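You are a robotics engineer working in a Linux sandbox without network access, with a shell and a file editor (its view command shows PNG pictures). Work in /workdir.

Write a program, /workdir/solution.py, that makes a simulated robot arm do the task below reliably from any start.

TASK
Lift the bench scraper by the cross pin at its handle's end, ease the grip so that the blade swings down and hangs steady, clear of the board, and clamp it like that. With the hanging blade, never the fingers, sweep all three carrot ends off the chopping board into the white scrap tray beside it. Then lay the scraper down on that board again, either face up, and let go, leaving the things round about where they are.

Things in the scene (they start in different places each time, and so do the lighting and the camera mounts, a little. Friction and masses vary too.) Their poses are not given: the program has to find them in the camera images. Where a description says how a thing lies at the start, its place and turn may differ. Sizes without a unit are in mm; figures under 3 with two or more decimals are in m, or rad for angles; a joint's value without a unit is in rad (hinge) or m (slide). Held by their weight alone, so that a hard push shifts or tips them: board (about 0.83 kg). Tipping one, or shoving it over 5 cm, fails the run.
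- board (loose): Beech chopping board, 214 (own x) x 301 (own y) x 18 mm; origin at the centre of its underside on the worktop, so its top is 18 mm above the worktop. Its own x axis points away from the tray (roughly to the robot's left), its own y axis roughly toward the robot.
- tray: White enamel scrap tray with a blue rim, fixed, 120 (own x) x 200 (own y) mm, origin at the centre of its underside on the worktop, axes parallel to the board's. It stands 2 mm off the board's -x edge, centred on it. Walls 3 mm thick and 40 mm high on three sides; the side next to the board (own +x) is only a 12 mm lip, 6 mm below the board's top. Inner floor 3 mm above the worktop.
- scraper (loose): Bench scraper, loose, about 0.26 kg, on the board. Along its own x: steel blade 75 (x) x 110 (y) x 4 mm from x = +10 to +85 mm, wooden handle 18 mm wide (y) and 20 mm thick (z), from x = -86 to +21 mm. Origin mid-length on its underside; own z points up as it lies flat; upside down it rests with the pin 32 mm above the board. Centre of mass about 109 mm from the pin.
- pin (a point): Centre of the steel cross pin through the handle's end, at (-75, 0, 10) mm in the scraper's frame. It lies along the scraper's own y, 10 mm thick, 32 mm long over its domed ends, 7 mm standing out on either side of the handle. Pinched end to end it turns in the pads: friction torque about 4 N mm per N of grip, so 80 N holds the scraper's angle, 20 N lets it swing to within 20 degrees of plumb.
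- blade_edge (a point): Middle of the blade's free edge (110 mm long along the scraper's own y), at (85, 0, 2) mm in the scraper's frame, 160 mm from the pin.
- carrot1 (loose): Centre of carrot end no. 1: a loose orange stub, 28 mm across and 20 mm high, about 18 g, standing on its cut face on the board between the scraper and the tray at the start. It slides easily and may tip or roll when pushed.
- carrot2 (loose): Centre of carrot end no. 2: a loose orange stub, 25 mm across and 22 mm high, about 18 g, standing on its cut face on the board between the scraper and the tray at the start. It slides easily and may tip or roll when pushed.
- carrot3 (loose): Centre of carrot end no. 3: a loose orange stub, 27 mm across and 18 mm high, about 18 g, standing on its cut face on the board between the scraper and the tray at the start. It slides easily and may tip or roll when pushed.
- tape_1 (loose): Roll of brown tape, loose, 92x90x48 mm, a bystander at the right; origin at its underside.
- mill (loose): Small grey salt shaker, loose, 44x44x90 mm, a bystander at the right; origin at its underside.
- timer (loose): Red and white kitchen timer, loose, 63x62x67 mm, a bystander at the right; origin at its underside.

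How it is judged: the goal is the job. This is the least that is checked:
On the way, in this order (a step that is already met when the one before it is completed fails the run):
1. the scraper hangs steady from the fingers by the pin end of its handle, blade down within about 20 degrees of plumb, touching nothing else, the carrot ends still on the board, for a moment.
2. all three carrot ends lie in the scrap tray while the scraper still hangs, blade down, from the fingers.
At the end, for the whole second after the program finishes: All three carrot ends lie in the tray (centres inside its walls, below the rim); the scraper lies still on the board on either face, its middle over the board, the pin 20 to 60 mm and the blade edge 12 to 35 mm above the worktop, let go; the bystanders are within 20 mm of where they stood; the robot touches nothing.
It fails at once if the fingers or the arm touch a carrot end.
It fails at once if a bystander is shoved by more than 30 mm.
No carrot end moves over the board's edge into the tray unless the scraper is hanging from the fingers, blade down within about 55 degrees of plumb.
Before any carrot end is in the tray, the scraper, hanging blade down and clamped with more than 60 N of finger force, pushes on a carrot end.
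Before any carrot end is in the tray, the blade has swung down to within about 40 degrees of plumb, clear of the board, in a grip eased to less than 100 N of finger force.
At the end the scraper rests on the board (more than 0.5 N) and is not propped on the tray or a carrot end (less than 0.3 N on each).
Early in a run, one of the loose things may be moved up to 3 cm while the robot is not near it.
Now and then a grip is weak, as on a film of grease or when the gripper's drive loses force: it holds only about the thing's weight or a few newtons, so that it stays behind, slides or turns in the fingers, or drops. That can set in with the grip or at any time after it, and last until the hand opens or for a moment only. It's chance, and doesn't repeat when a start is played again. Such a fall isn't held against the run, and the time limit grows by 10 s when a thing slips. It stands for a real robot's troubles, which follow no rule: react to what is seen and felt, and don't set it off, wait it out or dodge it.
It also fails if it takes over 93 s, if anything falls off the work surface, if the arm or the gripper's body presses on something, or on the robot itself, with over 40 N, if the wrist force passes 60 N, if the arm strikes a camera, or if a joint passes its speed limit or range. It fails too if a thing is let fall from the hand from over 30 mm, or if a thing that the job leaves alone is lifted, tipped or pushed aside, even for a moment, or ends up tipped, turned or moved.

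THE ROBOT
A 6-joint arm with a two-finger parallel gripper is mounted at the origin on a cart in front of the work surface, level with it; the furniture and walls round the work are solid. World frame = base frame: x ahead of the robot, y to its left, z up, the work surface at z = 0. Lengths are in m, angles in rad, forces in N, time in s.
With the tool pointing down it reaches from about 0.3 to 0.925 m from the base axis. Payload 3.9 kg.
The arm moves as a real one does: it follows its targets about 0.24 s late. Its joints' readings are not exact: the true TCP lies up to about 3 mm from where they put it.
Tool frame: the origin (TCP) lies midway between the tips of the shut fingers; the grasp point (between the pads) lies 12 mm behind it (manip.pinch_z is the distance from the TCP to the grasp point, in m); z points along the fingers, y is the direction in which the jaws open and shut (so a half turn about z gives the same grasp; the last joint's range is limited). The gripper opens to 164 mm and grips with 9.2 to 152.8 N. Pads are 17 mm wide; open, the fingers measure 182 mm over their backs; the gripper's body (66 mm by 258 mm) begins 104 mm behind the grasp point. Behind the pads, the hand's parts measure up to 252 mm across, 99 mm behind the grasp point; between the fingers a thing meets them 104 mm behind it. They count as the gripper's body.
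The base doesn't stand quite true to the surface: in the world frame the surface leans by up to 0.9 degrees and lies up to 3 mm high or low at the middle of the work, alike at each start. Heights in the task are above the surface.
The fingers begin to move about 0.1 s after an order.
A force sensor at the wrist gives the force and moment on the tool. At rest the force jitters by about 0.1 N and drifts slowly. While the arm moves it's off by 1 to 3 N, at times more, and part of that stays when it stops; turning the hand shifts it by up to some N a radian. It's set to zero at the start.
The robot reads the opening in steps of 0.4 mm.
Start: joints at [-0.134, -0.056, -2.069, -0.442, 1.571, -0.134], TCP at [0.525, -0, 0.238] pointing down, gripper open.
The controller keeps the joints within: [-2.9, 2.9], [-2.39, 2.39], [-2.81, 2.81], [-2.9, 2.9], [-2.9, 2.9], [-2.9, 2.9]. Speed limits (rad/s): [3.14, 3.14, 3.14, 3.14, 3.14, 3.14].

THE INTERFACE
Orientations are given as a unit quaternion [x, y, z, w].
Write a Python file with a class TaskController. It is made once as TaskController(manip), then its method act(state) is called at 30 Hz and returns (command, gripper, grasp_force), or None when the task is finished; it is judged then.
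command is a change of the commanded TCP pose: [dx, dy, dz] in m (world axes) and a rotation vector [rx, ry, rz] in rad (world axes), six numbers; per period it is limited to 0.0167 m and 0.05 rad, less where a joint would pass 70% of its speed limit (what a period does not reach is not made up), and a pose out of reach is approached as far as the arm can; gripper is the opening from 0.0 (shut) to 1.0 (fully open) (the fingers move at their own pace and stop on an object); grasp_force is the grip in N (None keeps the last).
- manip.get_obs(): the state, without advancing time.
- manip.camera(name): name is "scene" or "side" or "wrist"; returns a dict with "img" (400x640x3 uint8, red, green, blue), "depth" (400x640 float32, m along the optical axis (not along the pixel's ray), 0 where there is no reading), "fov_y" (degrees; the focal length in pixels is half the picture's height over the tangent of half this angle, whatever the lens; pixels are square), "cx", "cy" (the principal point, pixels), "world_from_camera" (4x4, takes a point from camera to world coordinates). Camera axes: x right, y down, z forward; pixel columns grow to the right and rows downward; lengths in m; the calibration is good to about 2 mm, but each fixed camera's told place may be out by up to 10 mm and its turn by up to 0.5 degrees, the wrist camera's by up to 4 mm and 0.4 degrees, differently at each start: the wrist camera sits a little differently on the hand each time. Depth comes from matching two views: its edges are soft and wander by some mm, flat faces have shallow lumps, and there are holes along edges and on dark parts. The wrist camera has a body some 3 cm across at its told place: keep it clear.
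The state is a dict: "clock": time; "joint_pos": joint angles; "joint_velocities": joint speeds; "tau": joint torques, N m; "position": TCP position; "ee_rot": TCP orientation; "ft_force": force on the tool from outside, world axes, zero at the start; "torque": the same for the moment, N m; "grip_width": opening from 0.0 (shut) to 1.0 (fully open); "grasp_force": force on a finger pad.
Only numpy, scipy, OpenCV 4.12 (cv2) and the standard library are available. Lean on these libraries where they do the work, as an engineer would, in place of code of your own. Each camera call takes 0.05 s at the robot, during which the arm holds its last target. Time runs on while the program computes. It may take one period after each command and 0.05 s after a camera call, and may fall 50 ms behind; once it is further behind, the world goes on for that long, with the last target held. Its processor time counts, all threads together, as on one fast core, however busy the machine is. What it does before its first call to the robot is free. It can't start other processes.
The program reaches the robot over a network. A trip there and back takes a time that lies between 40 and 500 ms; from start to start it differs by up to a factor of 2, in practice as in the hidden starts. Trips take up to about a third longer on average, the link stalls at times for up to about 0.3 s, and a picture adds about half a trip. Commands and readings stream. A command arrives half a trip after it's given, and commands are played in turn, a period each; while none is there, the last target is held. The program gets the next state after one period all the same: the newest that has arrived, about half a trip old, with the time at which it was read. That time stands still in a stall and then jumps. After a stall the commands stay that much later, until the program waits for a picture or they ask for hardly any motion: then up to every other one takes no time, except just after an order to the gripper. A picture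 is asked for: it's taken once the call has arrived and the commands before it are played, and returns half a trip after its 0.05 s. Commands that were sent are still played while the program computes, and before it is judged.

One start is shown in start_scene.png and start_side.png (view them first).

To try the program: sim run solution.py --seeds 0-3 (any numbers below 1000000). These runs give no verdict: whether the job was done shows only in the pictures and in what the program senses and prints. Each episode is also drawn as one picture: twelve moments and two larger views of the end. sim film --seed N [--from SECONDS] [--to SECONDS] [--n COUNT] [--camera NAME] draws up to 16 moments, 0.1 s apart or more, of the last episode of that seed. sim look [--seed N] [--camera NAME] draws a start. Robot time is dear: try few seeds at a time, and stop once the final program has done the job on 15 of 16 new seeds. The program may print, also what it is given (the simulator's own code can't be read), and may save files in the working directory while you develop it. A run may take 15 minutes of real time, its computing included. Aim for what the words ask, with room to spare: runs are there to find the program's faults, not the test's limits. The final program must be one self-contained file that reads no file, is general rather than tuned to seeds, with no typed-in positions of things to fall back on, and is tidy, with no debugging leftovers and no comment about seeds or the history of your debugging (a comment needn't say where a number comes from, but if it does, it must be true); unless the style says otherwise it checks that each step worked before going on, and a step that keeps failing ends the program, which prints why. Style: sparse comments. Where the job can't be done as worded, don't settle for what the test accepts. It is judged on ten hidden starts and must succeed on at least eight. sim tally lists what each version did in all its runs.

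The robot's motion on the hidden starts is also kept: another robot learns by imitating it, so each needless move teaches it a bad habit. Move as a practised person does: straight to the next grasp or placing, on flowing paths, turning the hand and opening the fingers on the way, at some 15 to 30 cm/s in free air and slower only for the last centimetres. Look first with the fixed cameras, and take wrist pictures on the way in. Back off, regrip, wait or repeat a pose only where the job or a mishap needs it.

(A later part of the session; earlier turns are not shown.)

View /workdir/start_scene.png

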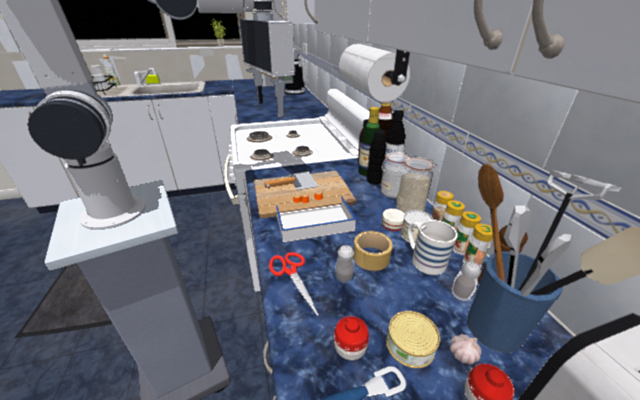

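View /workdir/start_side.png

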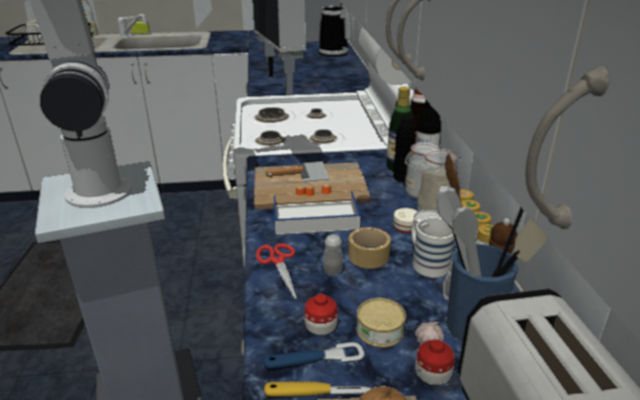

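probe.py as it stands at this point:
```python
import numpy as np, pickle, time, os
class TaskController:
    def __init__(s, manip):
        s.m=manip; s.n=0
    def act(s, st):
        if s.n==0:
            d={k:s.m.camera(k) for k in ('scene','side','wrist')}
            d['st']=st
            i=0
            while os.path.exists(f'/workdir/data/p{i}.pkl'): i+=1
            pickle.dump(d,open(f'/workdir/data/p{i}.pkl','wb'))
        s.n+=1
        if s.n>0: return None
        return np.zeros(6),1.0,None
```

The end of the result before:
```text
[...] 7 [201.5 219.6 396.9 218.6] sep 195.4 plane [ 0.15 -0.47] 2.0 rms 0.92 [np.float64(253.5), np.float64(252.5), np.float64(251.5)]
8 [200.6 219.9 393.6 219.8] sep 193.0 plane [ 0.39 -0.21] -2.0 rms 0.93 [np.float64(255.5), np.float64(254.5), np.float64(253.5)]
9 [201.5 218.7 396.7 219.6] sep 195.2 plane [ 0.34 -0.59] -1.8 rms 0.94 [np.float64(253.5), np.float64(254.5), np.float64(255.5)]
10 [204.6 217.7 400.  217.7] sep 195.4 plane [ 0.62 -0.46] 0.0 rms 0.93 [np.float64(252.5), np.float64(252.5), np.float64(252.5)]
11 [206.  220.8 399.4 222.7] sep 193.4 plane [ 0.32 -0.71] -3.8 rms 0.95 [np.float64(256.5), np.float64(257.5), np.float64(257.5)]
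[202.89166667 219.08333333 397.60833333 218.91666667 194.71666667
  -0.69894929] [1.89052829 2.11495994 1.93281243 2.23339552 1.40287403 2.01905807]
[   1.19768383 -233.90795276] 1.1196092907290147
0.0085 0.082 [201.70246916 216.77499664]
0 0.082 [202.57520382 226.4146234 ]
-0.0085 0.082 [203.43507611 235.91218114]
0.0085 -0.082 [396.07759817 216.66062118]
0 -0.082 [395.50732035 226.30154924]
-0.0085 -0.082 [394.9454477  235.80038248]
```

```bash
cd /workdir; cat > solution.py <<'E'
"""Sweep three carrot ends into the scrap tray with a bench scraper hung by its pin.

A hand pose is [x, y, z, yaw, tilt, roll]: the place of the pin between the pads, the heading of
the tool's x axis, the lean of the hand toward that heading, and the slope of the jaw axis.
"""
import itertools

import cv2
import numpy as np
from scipy import ndimage
from scipy.optimize import least_squares
from scipy.spatial.transform import Rotation

cv2.setNumThreads(1)

DT = 1 / 30
UP = np.array([0.0, 0.0, 1.0])

BOARD = np.array([[-0.107, -0.1505, -0.018], [0.107, 0.1505, 0.0]])  # origin on its top
TRAY_X = (-0.226, -0.112)  # inside the walls, in the board's frame
TRAY_Y = 0.097
BLADE = np.array([[0.085, -0.055, -0.010], [0.160, 0.055, -0.006]])  # origin at the pin
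EDGE = np.array([0.160, 0.0, -0.008])
HANDLE_X = (-0.011, 0.096)
PIN_LENGTH = 0.032
PIN_REST = {1: 0.010, -1: 0.032}  # pin above the board, face up and face down
CARROT_RADIUS = 0.014

FULL_OPENING = 0.164
FINGERTIPS = np.array([[0.0070, -0.082, -0.0012], [0.0070, 0.082, -0.0012]])  # visible corners
HAND_BOXES = (  # centre and half size in the tool frame: body, camera, wrist
    ((0.0, 0.0, -0.188), (0.033, 0.129, 0.078)),
    ((0.070, 0.016, -0.235), (0.025, 0.025, 0.025)),
    ((0.0, 0.0, -0.345), (0.055, 0.055, 0.080)),
)
YAW_RANGE = (-3.3, 2.2)

PIN_DEPTH = 0.0075  # pin behind the fingertips
APPROACH_OPENING = 0.058
CLAMP, EASED = 130.0, 10.0
FAST, SWEEP, SLOW, TURN = 0.26, 0.09, 0.045, 1.15
HOVER = 0.065
HANG_HEIGHT = 0.198  # pin above the board
HANG_TILT = np.radians(45)
BLADE_GAP = 0.005
LAY_ANGLE = np.radians(42)
CLEARANCE = 0.022
FORCE_LIMIT = 25.0
ATTEMPTS = 4


class Mishap(Exception):
    """A step went wrong in a way that a fresh grasp can mend."""


class GiveUp(Exception):
    """The job cannot go on."""


# ---------------------------------------------------------------- geometry

def frame(rotation, origin):
    pose = np.eye(4)
    pose[:3, :3], pose[:3, 3] = rotation, origin
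    return pose


def turn(axis, angle):
    return Rotation.from_euler(axis, angle).as_matrix()


def apply(pose, points):
    return np.asarray(points) @ pose[:3, :3].T + pose[:3, 3]


def local(pose, points):
    return (np.asarray(points) - pose[:3, 3]) @ pose[:3, :3]


def unit(vector):
    return vector / np.linalg.norm(vector, axis=-1, keepdims=True)


def heading(vector):
    return np.arctan2(vector[1], vector[0])


def wrap(angle):
    return (angle + np.pi) % (2 * np.pi) - np.pi


def grid(xs, ys, z=0.0):
    return np.array([(x, y, z) for x in xs for y in ys])


def pad_frame(hand):
    rotation = Rotation.from_euler("ZXY", [hand[3], hand[5], hand[4]]).as_matrix()
    return frame(rotation * [1, -1, -1], hand[:3])


def tool_frame(hand):
    return pad_frame(hand) @ frame(np.eye(3), PIN_DEPTH * UP)


def raised(hand, height):
    return hand + [0, 0, height, 0, 0, 0]


def bezier(*points, count=24):
    share = np.linspace(0, 1, count + 1)[1:, None]
    points = [np.asarray(p, float) for p in points]
    while len(points) > 1:
        points = [(1 - share) * a + share * b for a, b in zip(points, points[1:])]
    return list(points[0])


def timed(start, *legs):
    """One hand pose per period along legs of (poses, speed), smoothed into a single motion."""
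    poses, times = [start], [0.0]
    for leg, speed in legs:
        for pose in leg:
            step = pose - poses[-1]
            times.append(times[-1] + max(np.linalg.norm(step[:3]) / speed,
                                         np.linalg.norm(step[3:]) / TURN, 1e-6))
            poses.append(pose)
    window = np.hanning(13)
    clock = np.arange(-5, np.ceil(times[-1] / DT) + 6) * DT
    path = np.stack([np.interp(clock, times, column) for column in np.array(poses).T], 1)
    return ndimage.convolve1d(path, window / window.sum(), axis=0, mode="nearest")[1:]


def clearance(obstacles, hands):
    least = np.inf
    for hand in hands:
        points = local(tool_frame(hand), obstacles)
        for centre, half in HAND_BOXES:
            outside = np.maximum(np.abs(points - centre) - half, 0)
            least = min(least, np.sqrt((outside ** 2).sum(1).min(initial=1.0)))
    return least


# ---------------------------------------------------------------- vision

class View:
    """A picture with its 3D points and two colour ratios that shadows leave alone."""

    def __init__(self, shot, shift=(0, 0, 0)):
        self.rgb = shot["img"].astype(np.float32)
        self.depth = shot["depth"]
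        rows, cols = self.depth.shape
        self.focal = rows / 2 / np.tan(np.radians(shot["fov_y"]) / 2)
        self.centre = np.array([shot["cx"], shot["cy"]])
        self.pose = shot["world_from_camera"] @ frame(np.eye(3), shift)
        self.eye = self.pose[:3, 3]
        x = (np.arange(cols, dtype=np.float32) - np.float32(shot["cx"])) / np.float32(self.focal)
        y = (np.arange(rows, dtype=np.float32) - np.float32(shot["cy"])) / np.float32(self.focal)
        cloud = cv2.merge([self.depth * x, self.depth * y[:, None], self.depth])
        self.points = cv2.transform(cloud, self.pose[:3])
        r, g, b = cv2.split(self.rgb)
        total = r + g + b + 8
        self.warm, self.red = (r - b) / total, (r - g) / total
        self.valid = self.depth > 0
        blind = cv2.morphologyEx((~self.valid).astype(np.uint8), cv2.MORPH_OPEN, np.ones((11, 11)))
        self.open = cv2.dilate(blind, np.ones((7, 7))) == 0

    def project(self, points):
        p = local(self.pose, points)
        return p[..., :2] / p[..., 2:] * self.focal + self.centre

    @staticmethod
    def sample(image, pixels, order=1):
        return ndimage.map_coordinates(image, [pixels[..., 1], pixels[..., 0]], order=order)

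    def surface(self, points):
        """The measured points on the rays to the given ones, and which of them exist."""
        pixels = np.rint(self.project(points)).astype(int)
        u, v = np.clip(pixels, 0, np.array(self.depth.shape[::-1]) - 1).T
        return self.points[v, u], self.valid[v, u] & (u == pixels[:, 0]) & (v == pixels[:, 1])

    def wood(self):
        return self.valid & (self.warm > 0.10) & (self.red > 0.03) & (self.red < 0.17)


def camera_shift(shot, state):
    """How far the wrist camera sits from its told place, from where it sees the open fingertips."""
    view = View(shot)
    tool = frame(Rotation.from_quat(state["ee_rot"]).as_matrix(), state["position"])
    tips = apply(tool, FINGERTIPS)
    offsets = np.arange(-8, 8, 0.1)

    def edge(origin, across, along):
        pixels = origin + offsets[:, None, None] * across + along
        profile = np.stack([view.sample(c, pixels).mean(1) for c in cv2.split(view.rgb)], 1)
        slope = ndimage.gaussian_filter1d(profile, 7, axis=0, order=1, mode="nearest")
        return offsets[np.linalg.norm(slope, axis=1).argmax()] * across

    seen = []
    for tip, outward in zip(view.project(tips), (-1, 1)):
        corner = tip + edge(tip, np.array([1, 0]), np.outer(np.arange(7, 15), [0, 1]))
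        corner[0] += 0.5 * outward
        seen.append(corner + edge(corner, np.array([0, 1]), np.outer(np.arange(3, 8), [outward, 0])))
    rotation = view.pose[:3, :3]
    fit = least_squares(lambda s: (view.project(tips - rotation @ s) - seen).ravel(), np.zeros(3))
    if np.abs(fit.x).max() > 0.008 or np.abs(fit.fun).max() > 2.0:
        print("fingertips unclear; using the wrist camera's told place")
        return np.zeros(3)
    return fit.x


class Matcher:
    """Finds a flat pattern in top-down maps; layers are lists of (x0, x1, y0, y1, weight)."""

    CELL = 0.004

    def __init__(self, layers, yaws, radius):
        self.yaws = yaws
        span = np.arange(-radius, radius + 1) * self.CELL
        x, y = np.meshgrid(span, span, indexing="ij")
        self.kernels = []
        for yaw in yaws:
            u, v = x * np.cos(yaw) + y * np.sin(yaw), y * np.cos(yaw) - x * np.sin(yaw)
            self.kernels.append([sum(self.patch(u, v, *part) for part in layer) for layer in layers])

    def patch(self, u, v, x0, x1, y0, y1, weight):
        inside = (np.clip(np.minimum(u - x0, x1 - u) / self.CELL + 0.5, 0, 1)
                  * np.clip(np.minimum(v - y0, y1 - v) / self.CELL + 0.5, 0, 1))
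        return (weight * inside / inside.sum()).astype(np.float32)

    def find(self, points, layers, low, high):
        shape = np.ceil((high - low) / self.CELL).astype(int)
        cells = np.floor((points[:, :2] - low) / self.CELL).astype(int)
        keep = ((cells >= 0) & (cells < shape)).all(1)
        index = cells[keep] @ [shape[1], 1]

        def spread(weights):
            sums = np.bincount(index, weights, shape.prod()).reshape(shape).astype(np.float32)
            return cv2.GaussianBlur(sums, (0, 0), 0.7)

        count = spread(None) + 0.02
        maps = [spread(layer[keep]) / count for layer in layers]
        best = (-np.inf, None, None)
        for yaw, kernels in zip(self.yaws, self.kernels):
            score = sum(cv2.filter2D(m, -1, k, borderType=cv2.BORDER_CONSTANT)
                        for m, k in zip(maps, kernels))
            if score.max() > best[0]:
                cell = np.array(np.unravel_index(score.argmax(), score.shape))
                best = (score.max(), low + (cell + 0.5) * self.CELL, yaw)
        return best


def outline(box, eye):
    """Points on the silhouette of a flat box seen from eye, with their outward normals."""
    points, normals = [], []
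    near = int(eye[2] > box[:, 2].mean())
    for axis, end in itertools.product((0, 1), (0, 1)):
        normal = np.eye(3)[axis] * (2 * end - 1)
        side_shows = (eye[axis] - box[end, axis]) * normal[axis] > 0
        for share in np.linspace(0.06, 0.94, 20):
            point = box[0] + share * (box[1] - box[0])
            point[axis], point[2] = box[end, axis], box[1 - near if side_shows else near, 2]
            points.append(point)
            normals.append(normal)
    return np.array(points), np.array(normals)


def find_edges(view, pose, box, reach):
    """Outline points of the box, the colour edges near them in the picture, and their normals."""
    points, normals = outline(box, local(pose, view.eye))
    pixels = view.project(apply(pose, points))
    tangent = unit(view.project(apply(pose, points + 0.001 * np.cross(UP, normals))) - pixels)
    across = tangent[:, ::-1] * [1, -1]
    offsets = np.arange(-reach - 1, reach + 1.01, 0.25)
    lines = pixels[:, None] + offsets[:, None] * across[:, None]
    profile = sum(view.sample(view.warm, lines + k * tangent[:, None]) for k in (-1, 0, 1)) / 3
    slope = np.abs(ndimage.gaussian_filter1d(profile, 3, axis=1, order=1, mode="nearest"))
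    found = pixels + offsets[slope.argmax(1), None] * across
    good = (slope.max(1) > 0.006) & view.sample(view.open, lines, 0).all(1)
    return points[good], found[good], across[good]


def edge_errors(view, pose, edges):
    points, found, across = edges
    return ((view.project(apply(pose, points)) - found) * across).sum(1)


def nudged(pose, step):
    return pose @ frame(Rotation.from_rotvec(step[3:]).as_matrix(), step[:3])


def fit_plane(points):
    """A point on the plane through most of the points, and its upward normal."""
    middle = np.median(points, 0)
    design = np.c_[points[:, :2] - middle[:2], np.ones(len(points))]
    error = points[:, 2] - middle[2]
    for _ in range(4):
        keep = np.abs(error) <= max(2.5 * np.median(np.abs(error)), 0.0015)
        a, b, height = np.linalg.lstsq(design[keep], points[keep, 2], rcond=None)[0]
        error = points[:, 2] - design @ [a, b, height]
    return np.r_[middle[:2], height], unit(np.array([-a, -b, 1]))


def on_plane(place, yaw, point, normal):
    """The frame at this place and heading that lies in the plane."""
    y = unit(np.cross(normal, [np.cos(yaw), np.sin(yaw), 0]))
    height = point[2] - (place[:2] - point[:2]) @ normal[:2] / normal[2]
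    return frame(np.c_[np.cross(y, normal), y, normal], np.r_[place[:2], height])


def spot_board(view, matcher):
    low = view.valid & (np.abs(view.points[..., 2] - 0.015) < 0.04)
    points, wood = view.points[low], view.wood()[low]
    wood &= np.hypot(points[:, 0], points[:, 1]) < 0.925
    if wood.sum() < 500:
        return None
    middle = np.median(points[wood], 0)
    score, place, yaw = matcher.find(points, [wood], middle[:2] - 0.3, middle[:2] + 0.3)
    return frame(turn("z", yaw), np.r_[place, middle[2]]) if score > 0.4 else None


def fit_board(view, board):
    points = view.points[::3, ::3][view.wood()[::3, ::3]]
    points = points[(np.abs(local(board, points)) < BOARD[1] + [-0.01, -0.01, 0.025]).all(1)]
    if len(points) < 200:
        return None
    board = on_plane(board[:3, 3], heading(board[:3, 0]), *fit_plane(points))
    flat = np.eye(6)[:, [0, 1, 5]]
    for reach in (16, 8, 3):
        edges = find_edges(view, board, BOARD, reach)
        fit = least_squares(
            lambda s: np.r_[edge_errors(view, nudged(board, flat @ s), edges), s * [50, 50, 10]],
            np.zeros(3), loss="soft_l1", x_scale=[0.001, 0.001, 0.01], max_nfev=15)
        board = nudged(board, flat @ fit.x)
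    return board if (np.abs(edge_errors(view, board, edges)) < 1.5).sum() >= 18 else None


BLADE_FACE = grid(np.linspace(0.112, 0.152, 6), np.linspace(-0.045, 0.045, 10), EDGE[2])
HANDLE_AXIS = grid(np.linspace(0.005, 0.075, 15), [0.0])


def fit_scraper(view, pose, held=False):
    """Fit the scraper to the blade's outline and to depth; returns the pose and the share that fits."""
    first = pose
    prior = np.array([250, 500, 250, 30, 0, 30]) if held else np.full(6, 1.0)
    for reach in (12, 6, 3):
        edges = find_edges(view, pose, BLADE, reach)
        face, has_face = view.surface(apply(pose, BLADE_FACE))
        bar, has_bar = view.surface(apply(pose, HANDLE_AXIS))
        has_bar &= not held
        side = np.sign(local(pose, view.eye)[2] - EDGE[2])

        def errors(step):
            trial = nudged(pose, step)
            drift = np.r_[local(first, trial[:3, 3]),
                          Rotation.from_matrix(first[:3, :3].T @ trial[:3, :3]).as_rotvec()]
            return np.r_[edge_errors(view, trial, edges) / 0.7,
                         (local(trial, face[has_face])[:, 2] - EDGE[2] - 0.002 * side) / 0.0015,
                         (local(trial, bar[has_bar])[:, 2] - 0.009 * side) / 0.002,
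                         drift * prior]

        fit = least_squares(errors, np.zeros(6), loss="soft_l1",
                            x_scale=[0.001] * 3 + [0.01] * 3, max_nfev=10)
        pose = nudged(pose, fit.x)
    possible = 80 + len(BLADE_FACE) + (0 if held else len(HANDLE_AXIS))
    return pose, (np.abs(fit.fun[:-6]) < 2).sum() / possible


def find_scraper(view, board, matcher):
    low = view.valid & (np.abs(view.points[..., 2] - 0.04) < 0.05)
    points, warm, red = view.points[low], view.warm[low], view.red[low]
    handle = (red > 0.155) & (red < 0.32)
    steel = (np.abs(warm - 0.01) < 0.075) & (np.abs(red) < 0.04)
    score, place, yaw = matcher.find(points, [handle, steel], board[:2, 3] - 0.34, board[:2, 3] + 0.34)
    if score < 0.6:
        return None
    flat = frame(turn("z", yaw), np.r_[place, 0]) @ frame(np.eye(3), [-0.075, 0, 0])
    x, y, z = local(flat, points).T
    face = points[(np.abs(x - 0.132) < 0.02) & (np.abs(y) < 0.042)]
    bar = z[(np.abs(x - 0.03) < 0.02) & (np.abs(y) < 0.008) & handle]
    if len(face) < 50 or len(bar) < 10:
        return None
    middle, normal = fit_plane(face)
    pin = np.r_[flat[:2, 3], np.percentile(bar, 70) - 0.009]
    fits = []
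    for side in (1, -1):
        slope = (middle[2] + (0.006 if side > 0 else -0.010) - pin[2]) / 0.102
        along = unit(flat[:3, 0] + slope * UP)
        across = unit(np.cross(side * normal, along))
        guess = frame(np.c_[along, across, np.cross(along, across)], pin - 0.03 * slope * UP)
        fits.append(fit_scraper(view, guess))
    pose, quality = max(fits, key=lambda fit: fit[1])
    return pose if quality > 0.5 else None


def find_held_scraper(view, pads, side):
    def at(angle):
        return pads @ frame(turn("y", angle) * [1, -side, -side], np.zeros(3))

    def agreement(angle):
        points, known = view.surface(apply(at(angle), BLADE_FACE))
        offset = np.abs(local(at(angle), points[known])[:, 2] - EDGE[2])
        return np.exp(-(offset / 0.006) ** 2).sum()

    pose, quality = fit_scraper(view, at(max(np.radians(np.arange(-100, 10, 2)), key=agreement)), True)
    return pose if quality > 0.45 else None


def find_carrots(view, board, scraper):
    """Centres of the visible carrot ends, in the board's frame."""
    orange = cv2.morphologyEx((view.red > 0.19).astype(np.uint8), cv2.MORPH_OPEN, np.ones((2, 2)))
    orange = (orange > 0) & view.valid
    points, areas = view.points[orange], (view.depth[orange] / view.focal) ** 2
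    if scraper is not None:
        x, y, z = local(scraper, points).T
        off_handle = (np.hypot(y, z) > 0.024) | (x < HANDLE_X[0] - 0.012) | (x > HANDLE_X[1] + 0.012)
        points, areas = points[off_handle], areas[off_handle]
    points = local(board, points + 0.007 * unit((points - view.eye) * [1, 1, 0]))
    x, y, z = points.T
    over_board = (x > TRAY_X[1]) & (x < BOARD[1, 0] + 0.04) & (np.abs(y) < BOARD[1, 1] + 0.04)
    over_tray = (x > TRAY_X[0]) & (x <= TRAY_X[1]) & (np.abs(y) < TRAY_Y + 0.03)
    keep = (over_board | over_tray) & (z < 0.04)
    points, areas = points[keep], areas[keep]
    centres = []
    while len(points) and len(centres) < 3:
        seeds = points[::max(1, len(points) // 150)]
        near = np.linalg.norm(seeds[:, None, :2] - points[:, :2], axis=2) < CARROT_RADIUS
        members = near[(near @ areas).argmax()]
        if areas[members].sum() < 6e-5:
            break
        centres.append(points[members].mean(0))
        rest = np.linalg.norm(points[:, :2] - centres[-1][:2], axis=1) > CARROT_RADIUS + 0.004
        points, areas = points[rest & ~members], areas[rest & ~members]
    return np.array(centres).reshape(-1, 3)


def in_tray(carrots):
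    return (carrots[:, 0] < TRAY_X[1] - 0.004) & (np.abs(carrots[:, 1]) < TRAY_Y)


def find_obstacles(view, board, beyond):
    """Tall things round the board, farther from the base than the arm itself."""
    smooth = cv2.morphologyEx(cv2.medianBlur(view.depth, 3), cv2.MORPH_GRADIENT, np.ones((3, 3))) < 0.04
    points = view.points[view.valid & smooth]
    points = points[(points[:, 2] > 0.1) & (np.hypot(points[:, 0], points[:, 1]) > beyond)
                    & (np.abs(points[:, :2] - board[:2, 3]).max(1) < 0.45)]
    cells = np.floor(points / 0.012).astype(int)
    _, index, counts = np.unique((cells + 500) @ [1000000, 1000, 1], return_inverse=True, return_counts=True)
    means = np.stack([np.bincount(index, column) for column in points.T], 1) / counts[:, None]
    return means[counts >= 2]


# ---------------------------------------------------------------- the job

class TaskController:
    def __init__(self, manip):
        self.board_matcher = Matcher(
            [[(-0.107, 0.107, -0.1505, 0.1505, 2.2), (-0.127, 0.127, -0.1705, 0.1705, -1.2)]],
            np.radians(np.arange(46, 136, 2)), 54)
        self.scraper_matcher = Matcher(
            [[(-0.086, 0.021, -0.009, 0.009, 1.5), (-0.096, 0.021, -0.027, 0.027, -0.9)],
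             [(0.010, 0.085, -0.055, 0.055, 1.2), (-0.002, 0.097, -0.067, 0.067, -0.8)]],
            np.radians(np.arange(0, 360, 5)), 30)
        self.manip = manip
        self.state = self.hand = None
        self.opening, self.force = FULL_OPENING, CLAMP
        self.shift = self.board = self.tray = self.obstacles = None
        self.scraper = self.carrots = None
        self.in_pads = None  # the scraper's pose in the pads while it is held
        self.side = 1
        self.swept = False
        self.steps = self.run()

    def act(self, state):
        self.state = state
        try:
            return next(self.steps, None)
        except GiveUp as reason:
            print("giving up:", reason)
            return None

    def run(self):
        self.survey()
        for _ in range(ATTEMPTS):
            try:
                yield from self.grasp()
                yield from self.hang()
                if not self.swept:
                    yield from self.sweep()
                yield from self.lay_down()
            except Mishap as mishap:
                print(f"{self.state['clock']:.1f} s: {mishap}")
                yield from self.recover()
            if self.swept and self.lies_on_board():
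                print("done: the carrot ends are in the tray and the scraper lies on the board")
                return
        raise GiveUp(f"the job was not done after {ATTEMPTS} grasps")

    # Motion

    @property
    def width(self):
        return self.state["grip_width"] * FULL_OPENING

    def measured_hand(self):
        rotation = Rotation.from_quat(self.state["ee_rot"]).as_matrix()
        yaw, roll, tilt = Rotation.from_matrix(rotation * [1, -1, -1]).as_euler("ZXY")
        if self.hand is not None:
            yaw = self.hand[3] + wrap(yaw - self.hand[3])
        return np.r_[self.state["position"] - PIN_DEPTH * rotation[:, 2], yaw, tilt, roll]

    def command(self, hand):
        old, new = tool_frame(self.hand), tool_frame(hand)
        self.hand = hand
        rotation = Rotation.from_matrix(new[:3, :3] @ old[:3, :3].T).as_rotvec()
        return np.r_[new[:3, 3] - old[:3, 3], rotation], self.opening / FULL_OPENING, self.force

    def follow(self, path, forces=None, watch=True):
        for k, hand in enumerate(path):
            if forces is not None:
                self.force = float(forces[k])
            yield self.command(hand)
            if watch:
                self.watch()

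    def move(self, *legs, watch=True):
        yield from self.follow(timed(self.hand, *legs), watch=watch)

    def pause(self, seconds, watch=True):
        yield from self.follow([self.hand] * round(seconds / DT), watch=watch)

    def wait_for(self, condition, seconds, watch=True):
        for _ in range(round(seconds / DT)):
            if condition():
                return True
            yield from self.pause(DT, watch)
        return False

    def watch(self):
        push = np.linalg.norm(self.state["ft_force"])
        if push > FORCE_LIMIT:
            raise Mishap(f"the hand met {push:.0f} N")
        if self.in_pads is not None and self.width < PIN_LENGTH - 0.006:
            raise Mishap("the pin slipped out of the fingers")

    # Looking

    def look(self):
        return View(self.manip.camera("wrist"), self.shift)

    def survey(self):
        self.hand = self.measured_hand()
        scene = View(self.manip.camera("scene"))
        shot = self.manip.camera("wrist")
        self.shift = camera_shift(shot, self.state)
        view = View(shot, self.shift)
        rough = spot_board(scene, self.board_matcher)
        self.board = self.tray = None if rough is None else fit_board(view, rough)
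        if self.board is None:
            raise GiveUp("the board was not found")
        self.obstacles = (find_obstacles(scene, rough, np.hypot(*self.hand[:2]) + 0.11)
                          + self.board[:3, 3] - rough[:3, 3])
        self.see_things(view)

    def see_things(self, view):
        self.scraper = find_scraper(view, self.board, self.scraper_matcher)
        carrots = find_carrots(view, self.tray, self.scraper)
        if self.carrots is None or len(carrots) >= len(self.carrots):
            self.carrots = carrots

    def see_hanging(self):
        view = self.look()
        pads = pad_frame(self.hand)
        self.scraper = find_held_scraper(view, pads, self.side)
        if self.scraper is None:
            raise Mishap("the blade is not to be seen below the fingers")
        self.in_pads = np.linalg.inv(pads) @ self.scraper
        return find_carrots(view, self.tray, self.scraper)

    def lies_on_board(self):
        if self.scraper is None:
            return False
        pin, middle, *corners = local(self.board, apply(self.scraper, [
            [0, 0, 0], [0.075, 0, 0], EDGE + [0, 0.055, 0], EDGE - [0, 0.055, 0]]))
        rest = PIN_REST[1 if self.scraper[2, 2] > 0 else -1]
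        return (abs(pin[2] - rest) < 0.006 and (np.abs(middle[:2]) < BOARD[1, :2] - 0.02).all()
                and all(abs(c[2] - 0.002) < 0.006 and c[0] > BOARD[0, 0] for c in corners))

    # Planning

    def over_board(self, x, y, height, skew=0.0, tilt=0.0):
        """A hand pose facing the tray; skew turns it toward the robot."""
        yaw = wrap(heading(-self.tray[:3, 0]) - skew)
        across = [-np.sin(yaw), np.cos(yaw), 0]
        place = apply(self.tray, [x, y, 0])
        place += (height - local(self.board, place)[2]) * UP
        return np.r_[place, yaw, tilt, -self.board[:3, 2] @ across]

    def edge_over_board(self, x, y, height, skew, swing=0.0):
        """The hand pose that puts the clamped blade's level edge there, swung ahead of plumb."""
        hand = self.over_board(x, y, height, skew)
        along, across = self.in_pads[:3, 0], self.in_pads[:3, 1]
        hand[4] = np.arctan2(along[0], along[2]) - swing
        slope = pad_frame(hand)[:3, :3] @ across * np.sign(-across[1]) @ self.board[:3, 2]
        hand[5] -= np.clip(slope, -0.06, 0.06)
        hand[:3] -= pad_frame(hand)[:3, :3] @ apply(self.in_pads, EDGE)
        return hand

    def grasp_pose(self):
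        along, across = self.scraper[:3, 0], self.scraper[:3, 1]
        left = across * np.sign(np.cross(along, across)[2])
        pin = self.scraper[:3, 3].copy()
        height = local(self.board, pin)[2]
        if abs(height - PIN_REST[1]) < 0.003 and self.scraper[2, 2] > 0.997:
            pin[2] += PIN_REST[1] - height
        self.side = 1 if self.scraper[2, 2] > 0 else -1
        yaw = YAW_RANGE[0] + (heading(left) - np.pi / 2 - YAW_RANGE[0]) % (2 * np.pi)
        if yaw > YAW_RANGE[1]:
            yaw, left, self.side = yaw - np.pi, -left, -self.side
        return np.r_[pin, yaw, 0.0, np.arcsin(left[2])]

    def roomy(self, hands_at, choices):
        """The first choice whose poses clear the tall things well, or else the one that does best."""
        best = (-1.0, None)
        for choice in choices:
            room = clearance(self.obstacles, hands_at(choice))
            if room >= CLEARANCE:
                return choice
            if room > best[0]:
                best = (room, choice)
        if best[0] < 0.005:
            raise GiveUp("there is no room for the hand")
        return best[1]

    def plan_stroke(self, carrots):
        """Start and end (x, y) of the blade's edge and its skew, for as many carrot ends as fit."""
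        strokes = []
        for skew, lane in itertools.product(np.radians(np.arange(0, 25, 4)), np.arange(-0.12, 0.12, 0.003)):
            back, side = np.array([np.cos(skew), -np.sin(skew)]), np.array([np.sin(skew), np.cos(skew)])
            offsets = np.abs(carrots[:, :2] @ side - lane)
            caught = offsets < BLADE[1, 1] - 0.007
            if not caught.any():
                continue
            touched = offsets < BLADE[1, 1] + CARROT_RADIUS + 0.006
            start = lane * side + ((carrots[touched, :2] @ back).max() + CARROT_RADIUS + 0.018) * back
            end = start + (TRAY_X[1] - 0.012 - 0.045 * np.sin(skew) - start[0]) / back[0] * back
            lane_limit = TRAY_Y - BLADE[1, 1] - 0.008
            detour = max(abs(end[1]) - lane_limit, 0)
            end[1] = np.clip(end[1], -lane_limit, lane_limit)
            cost = (10 * (~caught).sum() + 3 * (touched & ~caught).sum() + 3 * skew
                    + 100 * max(offsets[caught].max() - 0.030, 0) + 200 * detour)
            strokes.append((cost, start, end, skew))
        if not strokes:
            raise GiveUp("a carrot end lies where the blade cannot sweep it")
        strokes.sort(key=lambda stroke: stroke[0])
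        return self.roomy(lambda s: [self.edge_over_board(*s[1], BLADE_GAP, s[3]),
                                     self.edge_over_board(*s[2], BLADE_GAP, s[3])], strokes[:150])[1:]

    # Steps

    def grasp(self):
        self.opening, self.force = APPROACH_OPENING, CLAMP
        if self.scraper is None:
            yield from self.search()
        for _ in range(3):
            above = raised(self.grasp_pose(), HOVER)
            if np.linalg.norm((above - self.hand) * [1, 1, 0.3, 0.1, 0, 0]) < 0.015:
                break
            bend = raised(above, max(0.4 * (self.hand[2] - above[2]), 0))
            yield from self.move((bezier(self.hand, bend, above), FAST))
            view = self.look()
            board = fit_board(view, self.board)
            self.board = self.board if board is None else board
            self.see_things(view)
            if self.scraper is None:
                raise Mishap("lost sight of the scraper")
            if np.linalg.norm((self.grasp_pose() - above)[:2]) < 0.04:
                break
        target = self.grasp_pose()
        near = raised(target, 0.012)
        yield from self.move((bezier(self.hand, raised(target, 0.045), near), 0.16), ([target], SLOW))
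        yield from self.pause(0.1)
        self.opening = 0.0
        yield from self.wait_for(lambda: self.state["grasp_force"] > 0.7 * CLAMP, 2.0)
        if abs(self.width - PIN_LENGTH) > 0.004 or self.state["grasp_force"] < 0.7 * CLAMP:
            raise Mishap(f"no firm grip on the pin ({self.width * 1000:.0f} mm, "
                         f"{self.state['grasp_force']:.0f} N)")
        self.in_pads = np.linalg.inv(pad_frame(self.hand)) @ self.scraper

    def hang(self):
        waiting = self.carrots[~in_tray(self.carrots)]
        x = waiting[:, 0].max() + 0.045 if len(waiting) else -0.03
        y = waiting[:, 1].mean() if len(waiting) else 0.0

        def path_to(offset):
            goal = self.over_board(x, y + offset, HANG_HEIGHT, tilt=HANG_TILT)
            top = raised(self.hand, goal[2] - self.hand[2])
            top[:2] += 0.35 * (goal - top)[:2]
            top[3] += 0.15 * (goal - top)[3]
            lean = np.r_[(top[:3] + goal[:3]) / 2, goal[3], 0, 0]
            return timed(self.hand, ([raised(self.hand, 0.01)], 0.08),
                         (bezier(raised(self.hand, 0.01), raised(self.hand, 0.13), top), FAST),
                         (bezier(top, lean, goal), FAST))

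        path = path_to(self.roomy(lambda offset: path_to(offset)[::-6], np.arange(0, 0.1, 0.015)))
        path = np.r_[path, [path[-1]] * 18]
        high = np.argmax(path[:, 2] > path[-1, 2] - 0.02)
        forces = np.interp((np.arange(len(path)) - high) * DT, [0, 0.2, 1.6], [CLAMP, 75, EASED])
        yield from self.follow(path, forces)
        yield from self.pause(0.3)
        self.force = CLAMP
        yield from self.pause(0.3)
        carrots = self.see_hanging()
        yield from self.pause(DT)
        swing = np.degrees(np.arccos(-self.scraper[2, 0]))
        if swing > 18:
            raise Mishap(f"the blade hangs {swing:.0f} degrees from plumb")
        if not (yield from self.wait_for(lambda: self.state["grasp_force"] > 0.7 * CLAMP, 0.6)):
            raise Mishap("the fingers do not clamp")
        if len(carrots):
            self.carrots = carrots

    def sweep(self):
        for _ in range(5):
            waiting = self.carrots[~in_tray(self.carrots)]
            if not len(waiting):
                self.swept = True
                return
            start, end, skew = self.plan_stroke(waiting)
            down = self.edge_over_board(*start, BLADE_GAP, skew)
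            through = self.edge_over_board(*end, BLADE_GAP, skew)
            clear = self.edge_over_board(end[0] + 0.035, end[1], 0.034, skew)
            yield from self.move((bezier(self.hand, raised(down, 0.04), raised(down, 0.03), down), 0.14),
                                 ([through], SWEEP), ([raised(through, 0.002)], 0.01),
                                 (bezier(through, (through + clear) / 2, clear), 0.14))
            yield from self.pause(0.25)
            self.carrots = self.see_hanging()
        raise GiveUp("a carrot end would not go into the tray")

    def lay_down(self):
        rest = PIN_REST[self.side]
        x = -0.062
        y = local(self.tray, self.hand[:3])[1]

        def legs(offset):
            touch = self.edge_over_board(x, y + offset, 0.004, 0.0, LAY_ANGLE)
            reach = np.hypot(EDGE[0], EDGE[2])
            first = np.arccos(np.clip(local(self.board, touch[:3])[2] / reach, 0, 1))
            last = np.arccos(rest / reach)
            arc = [self.over_board(x + reach * np.sin(angle), y + offset, reach * np.cos(angle),
                                   tilt=touch[4] * (last - angle) / (last - first))
                   for angle in np.linspace(first, last, 16)[1:]]
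            bend = (self.hand + touch) / 2
            bend[2] = self.hand[2] - 0.01
            return bezier(self.hand, bend, touch), arc

        swing, arc = legs(self.roomy(lambda offset: sum(legs(offset), [])[::3], np.arange(0, 0.1, 0.015)))
        path = timed(self.hand, (swing[:-3], 0.2), (swing[-3:] + arc[:1], 0.07), (arc[1:-2], 0.17), (arc[-2:], SLOW))
        forces = np.where(path[:, 2] > swing[-1][2] + 0.003, CLAMP, EASED)
        yield from self.follow(path, forces)
        yield from self.pause(0.25)
        yield from self.let_go()

    def let_go(self):
        self.in_pads = None
        self.opening = APPROACH_OPENING
        if not (yield from self.wait_for(lambda: self.width > PIN_LENGTH + 0.008, 2.0, watch=False)):
            raise GiveUp("the fingers do not open")
        yield from self.move(([raised(self.hand, HOVER)], 0.2), watch=False)
        self.see_things(self.look())

    def search(self):
        raise GiveUp("the scraper was not found")
        yield

    def recover(self):
        raise GiveUp("no recovery")
        yield
E
cat > off.py <<'E'
import pickle,time,numpy as np,cv2,solution as S
def draw(view,board=None,scr=None,car=None,tray=None):
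    im=cv2.resize(view.rgb[...,::-1].astype(np.uint8),None,fx=2,fy=2,interpolation=cv2.INTER_CUBIC)
    def pts(P,c,r=1):
        for u,v in view.project(P): cv2.circle(im,(int(round(2*u+.5)),int(round(2*v+.5))),r,c,-1)
    if board is not None:
        pts(S.apply(board,S.outline(S.BOARD,S.local(board,view.eye))[0]),(0,255,0))
        pts(S.apply(board,S.grid(np.linspace(-.229,-.109,10),[-.0985,.0985],.022)),(0,255,255))
    if scr is not None:
        pts(S.apply(scr,S.outline(S.BLADE,S.local(scr,view.eye))[0]),(0,0,255)); pts(S.apply(scr,[[0,.013,0],[0,-.013,0],[-.011,0,0]]),(255,0,255),2)
    if car is not None and len(car): pts(S.apply(board if tray is None else tray,car),(255,255,0),3)
    return im
if __name__=='__main__':
  ims=[]
  for i in range(12):
    D=pickle.load(open(f'data/p{i}.pkl','rb'))
    class M:
        def camera(s,n): return D[n]
    c=S.TaskController(M()); c.state=D['st']; t=time.process_time(); c.survey(); t=time.process_time()-t
    v=S.View(D['wrist'],c.shift)
    print(i,'t%.2f'%t,'shift',(c.shift*1e3).round(1),'board',(c.board[:3,3]*1e3).round(1),np.degrees(S.heading(c.board[:3,0])).round(1),'z@',round(S.local(c.board,[.53,-.15,0])[2]*-1e3,1),'pin',None if c.scraper is None else ((S.local(c.board,c.scraper[:3,3])*1e3).round(1),c.scraper[2,:2].round(3)),(c.carrots[:,:2]*1e3).round().tolist(),len(c.obstacles))
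    c.in_pads=S.frame(S.turn('y',-np.pi/4)*[1,-1,-1],np.zeros(3)); t=time.process_time(); st=c.plan_stroke(c.carrots); print('   ',st[0].round(3),st[1].round(3),np.degrees(st[2]),[round(S.clearance(c.obstacles,[c.edge_over_board(*p,0.005,st[2])]),3) for p in st[:2]],'t%.2f'%(time.process_time()-t))
    ims.append(draw(v,c.board,c.scraper,c.carrots)[40:540,580:1220])
  cv2.imwrite('pics/a.png',np.vstack([np.hstack(ims[i:i+3]) for i in range(0,12,3)]))
E
python3 off.py
```

View /workdir/pics/a.png

```text
0 t1.40 shift [-1.8 -1.7  1.8] board [ 533.  -214.5   15.5] 69.2 z@ 15.4 pin (array([ 55.6, 129.4,  11.3]), array([-0.003, -0.002])) [[-62.0, -10.0], [-60.0, 37.0], [-71.0, -33.0]] 2530
    [-0.028  0.003] [-0.124  0.003] 0.0 [np.float64(0.056), np.float64(0.069)] t0.05
1 t1.41 shift [-1.1  0.6  3.1] board [ 564.6 -143.8   17.1] 76.1 z@ 16.9 pin (array([ 69.2, 119.4,  10.8]), array([ 0.   , -0.007])) [[-73.0, 4.0], [-62.0, -33.0], [-60.0, 35.0]] 2267
    [-0.022 -0.009] [-0.136  0.024] 16.0 [np.float64(0.026), np.float64(0.082)] t0.08
Traceback (most recent call last):
  File "/workdir/off.py", line 19, in <module>
    c=S.TaskController(M()); c.state=D['st']; t=time.process_time(); c.survey(); t=time.process_time()-t
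                                                                     ~~~~~~~~^^
  File "/workdir/solution.py", line 558, in survey
    raise GiveUp("the board was not found")
solution.GiveUp: the board was not found
```

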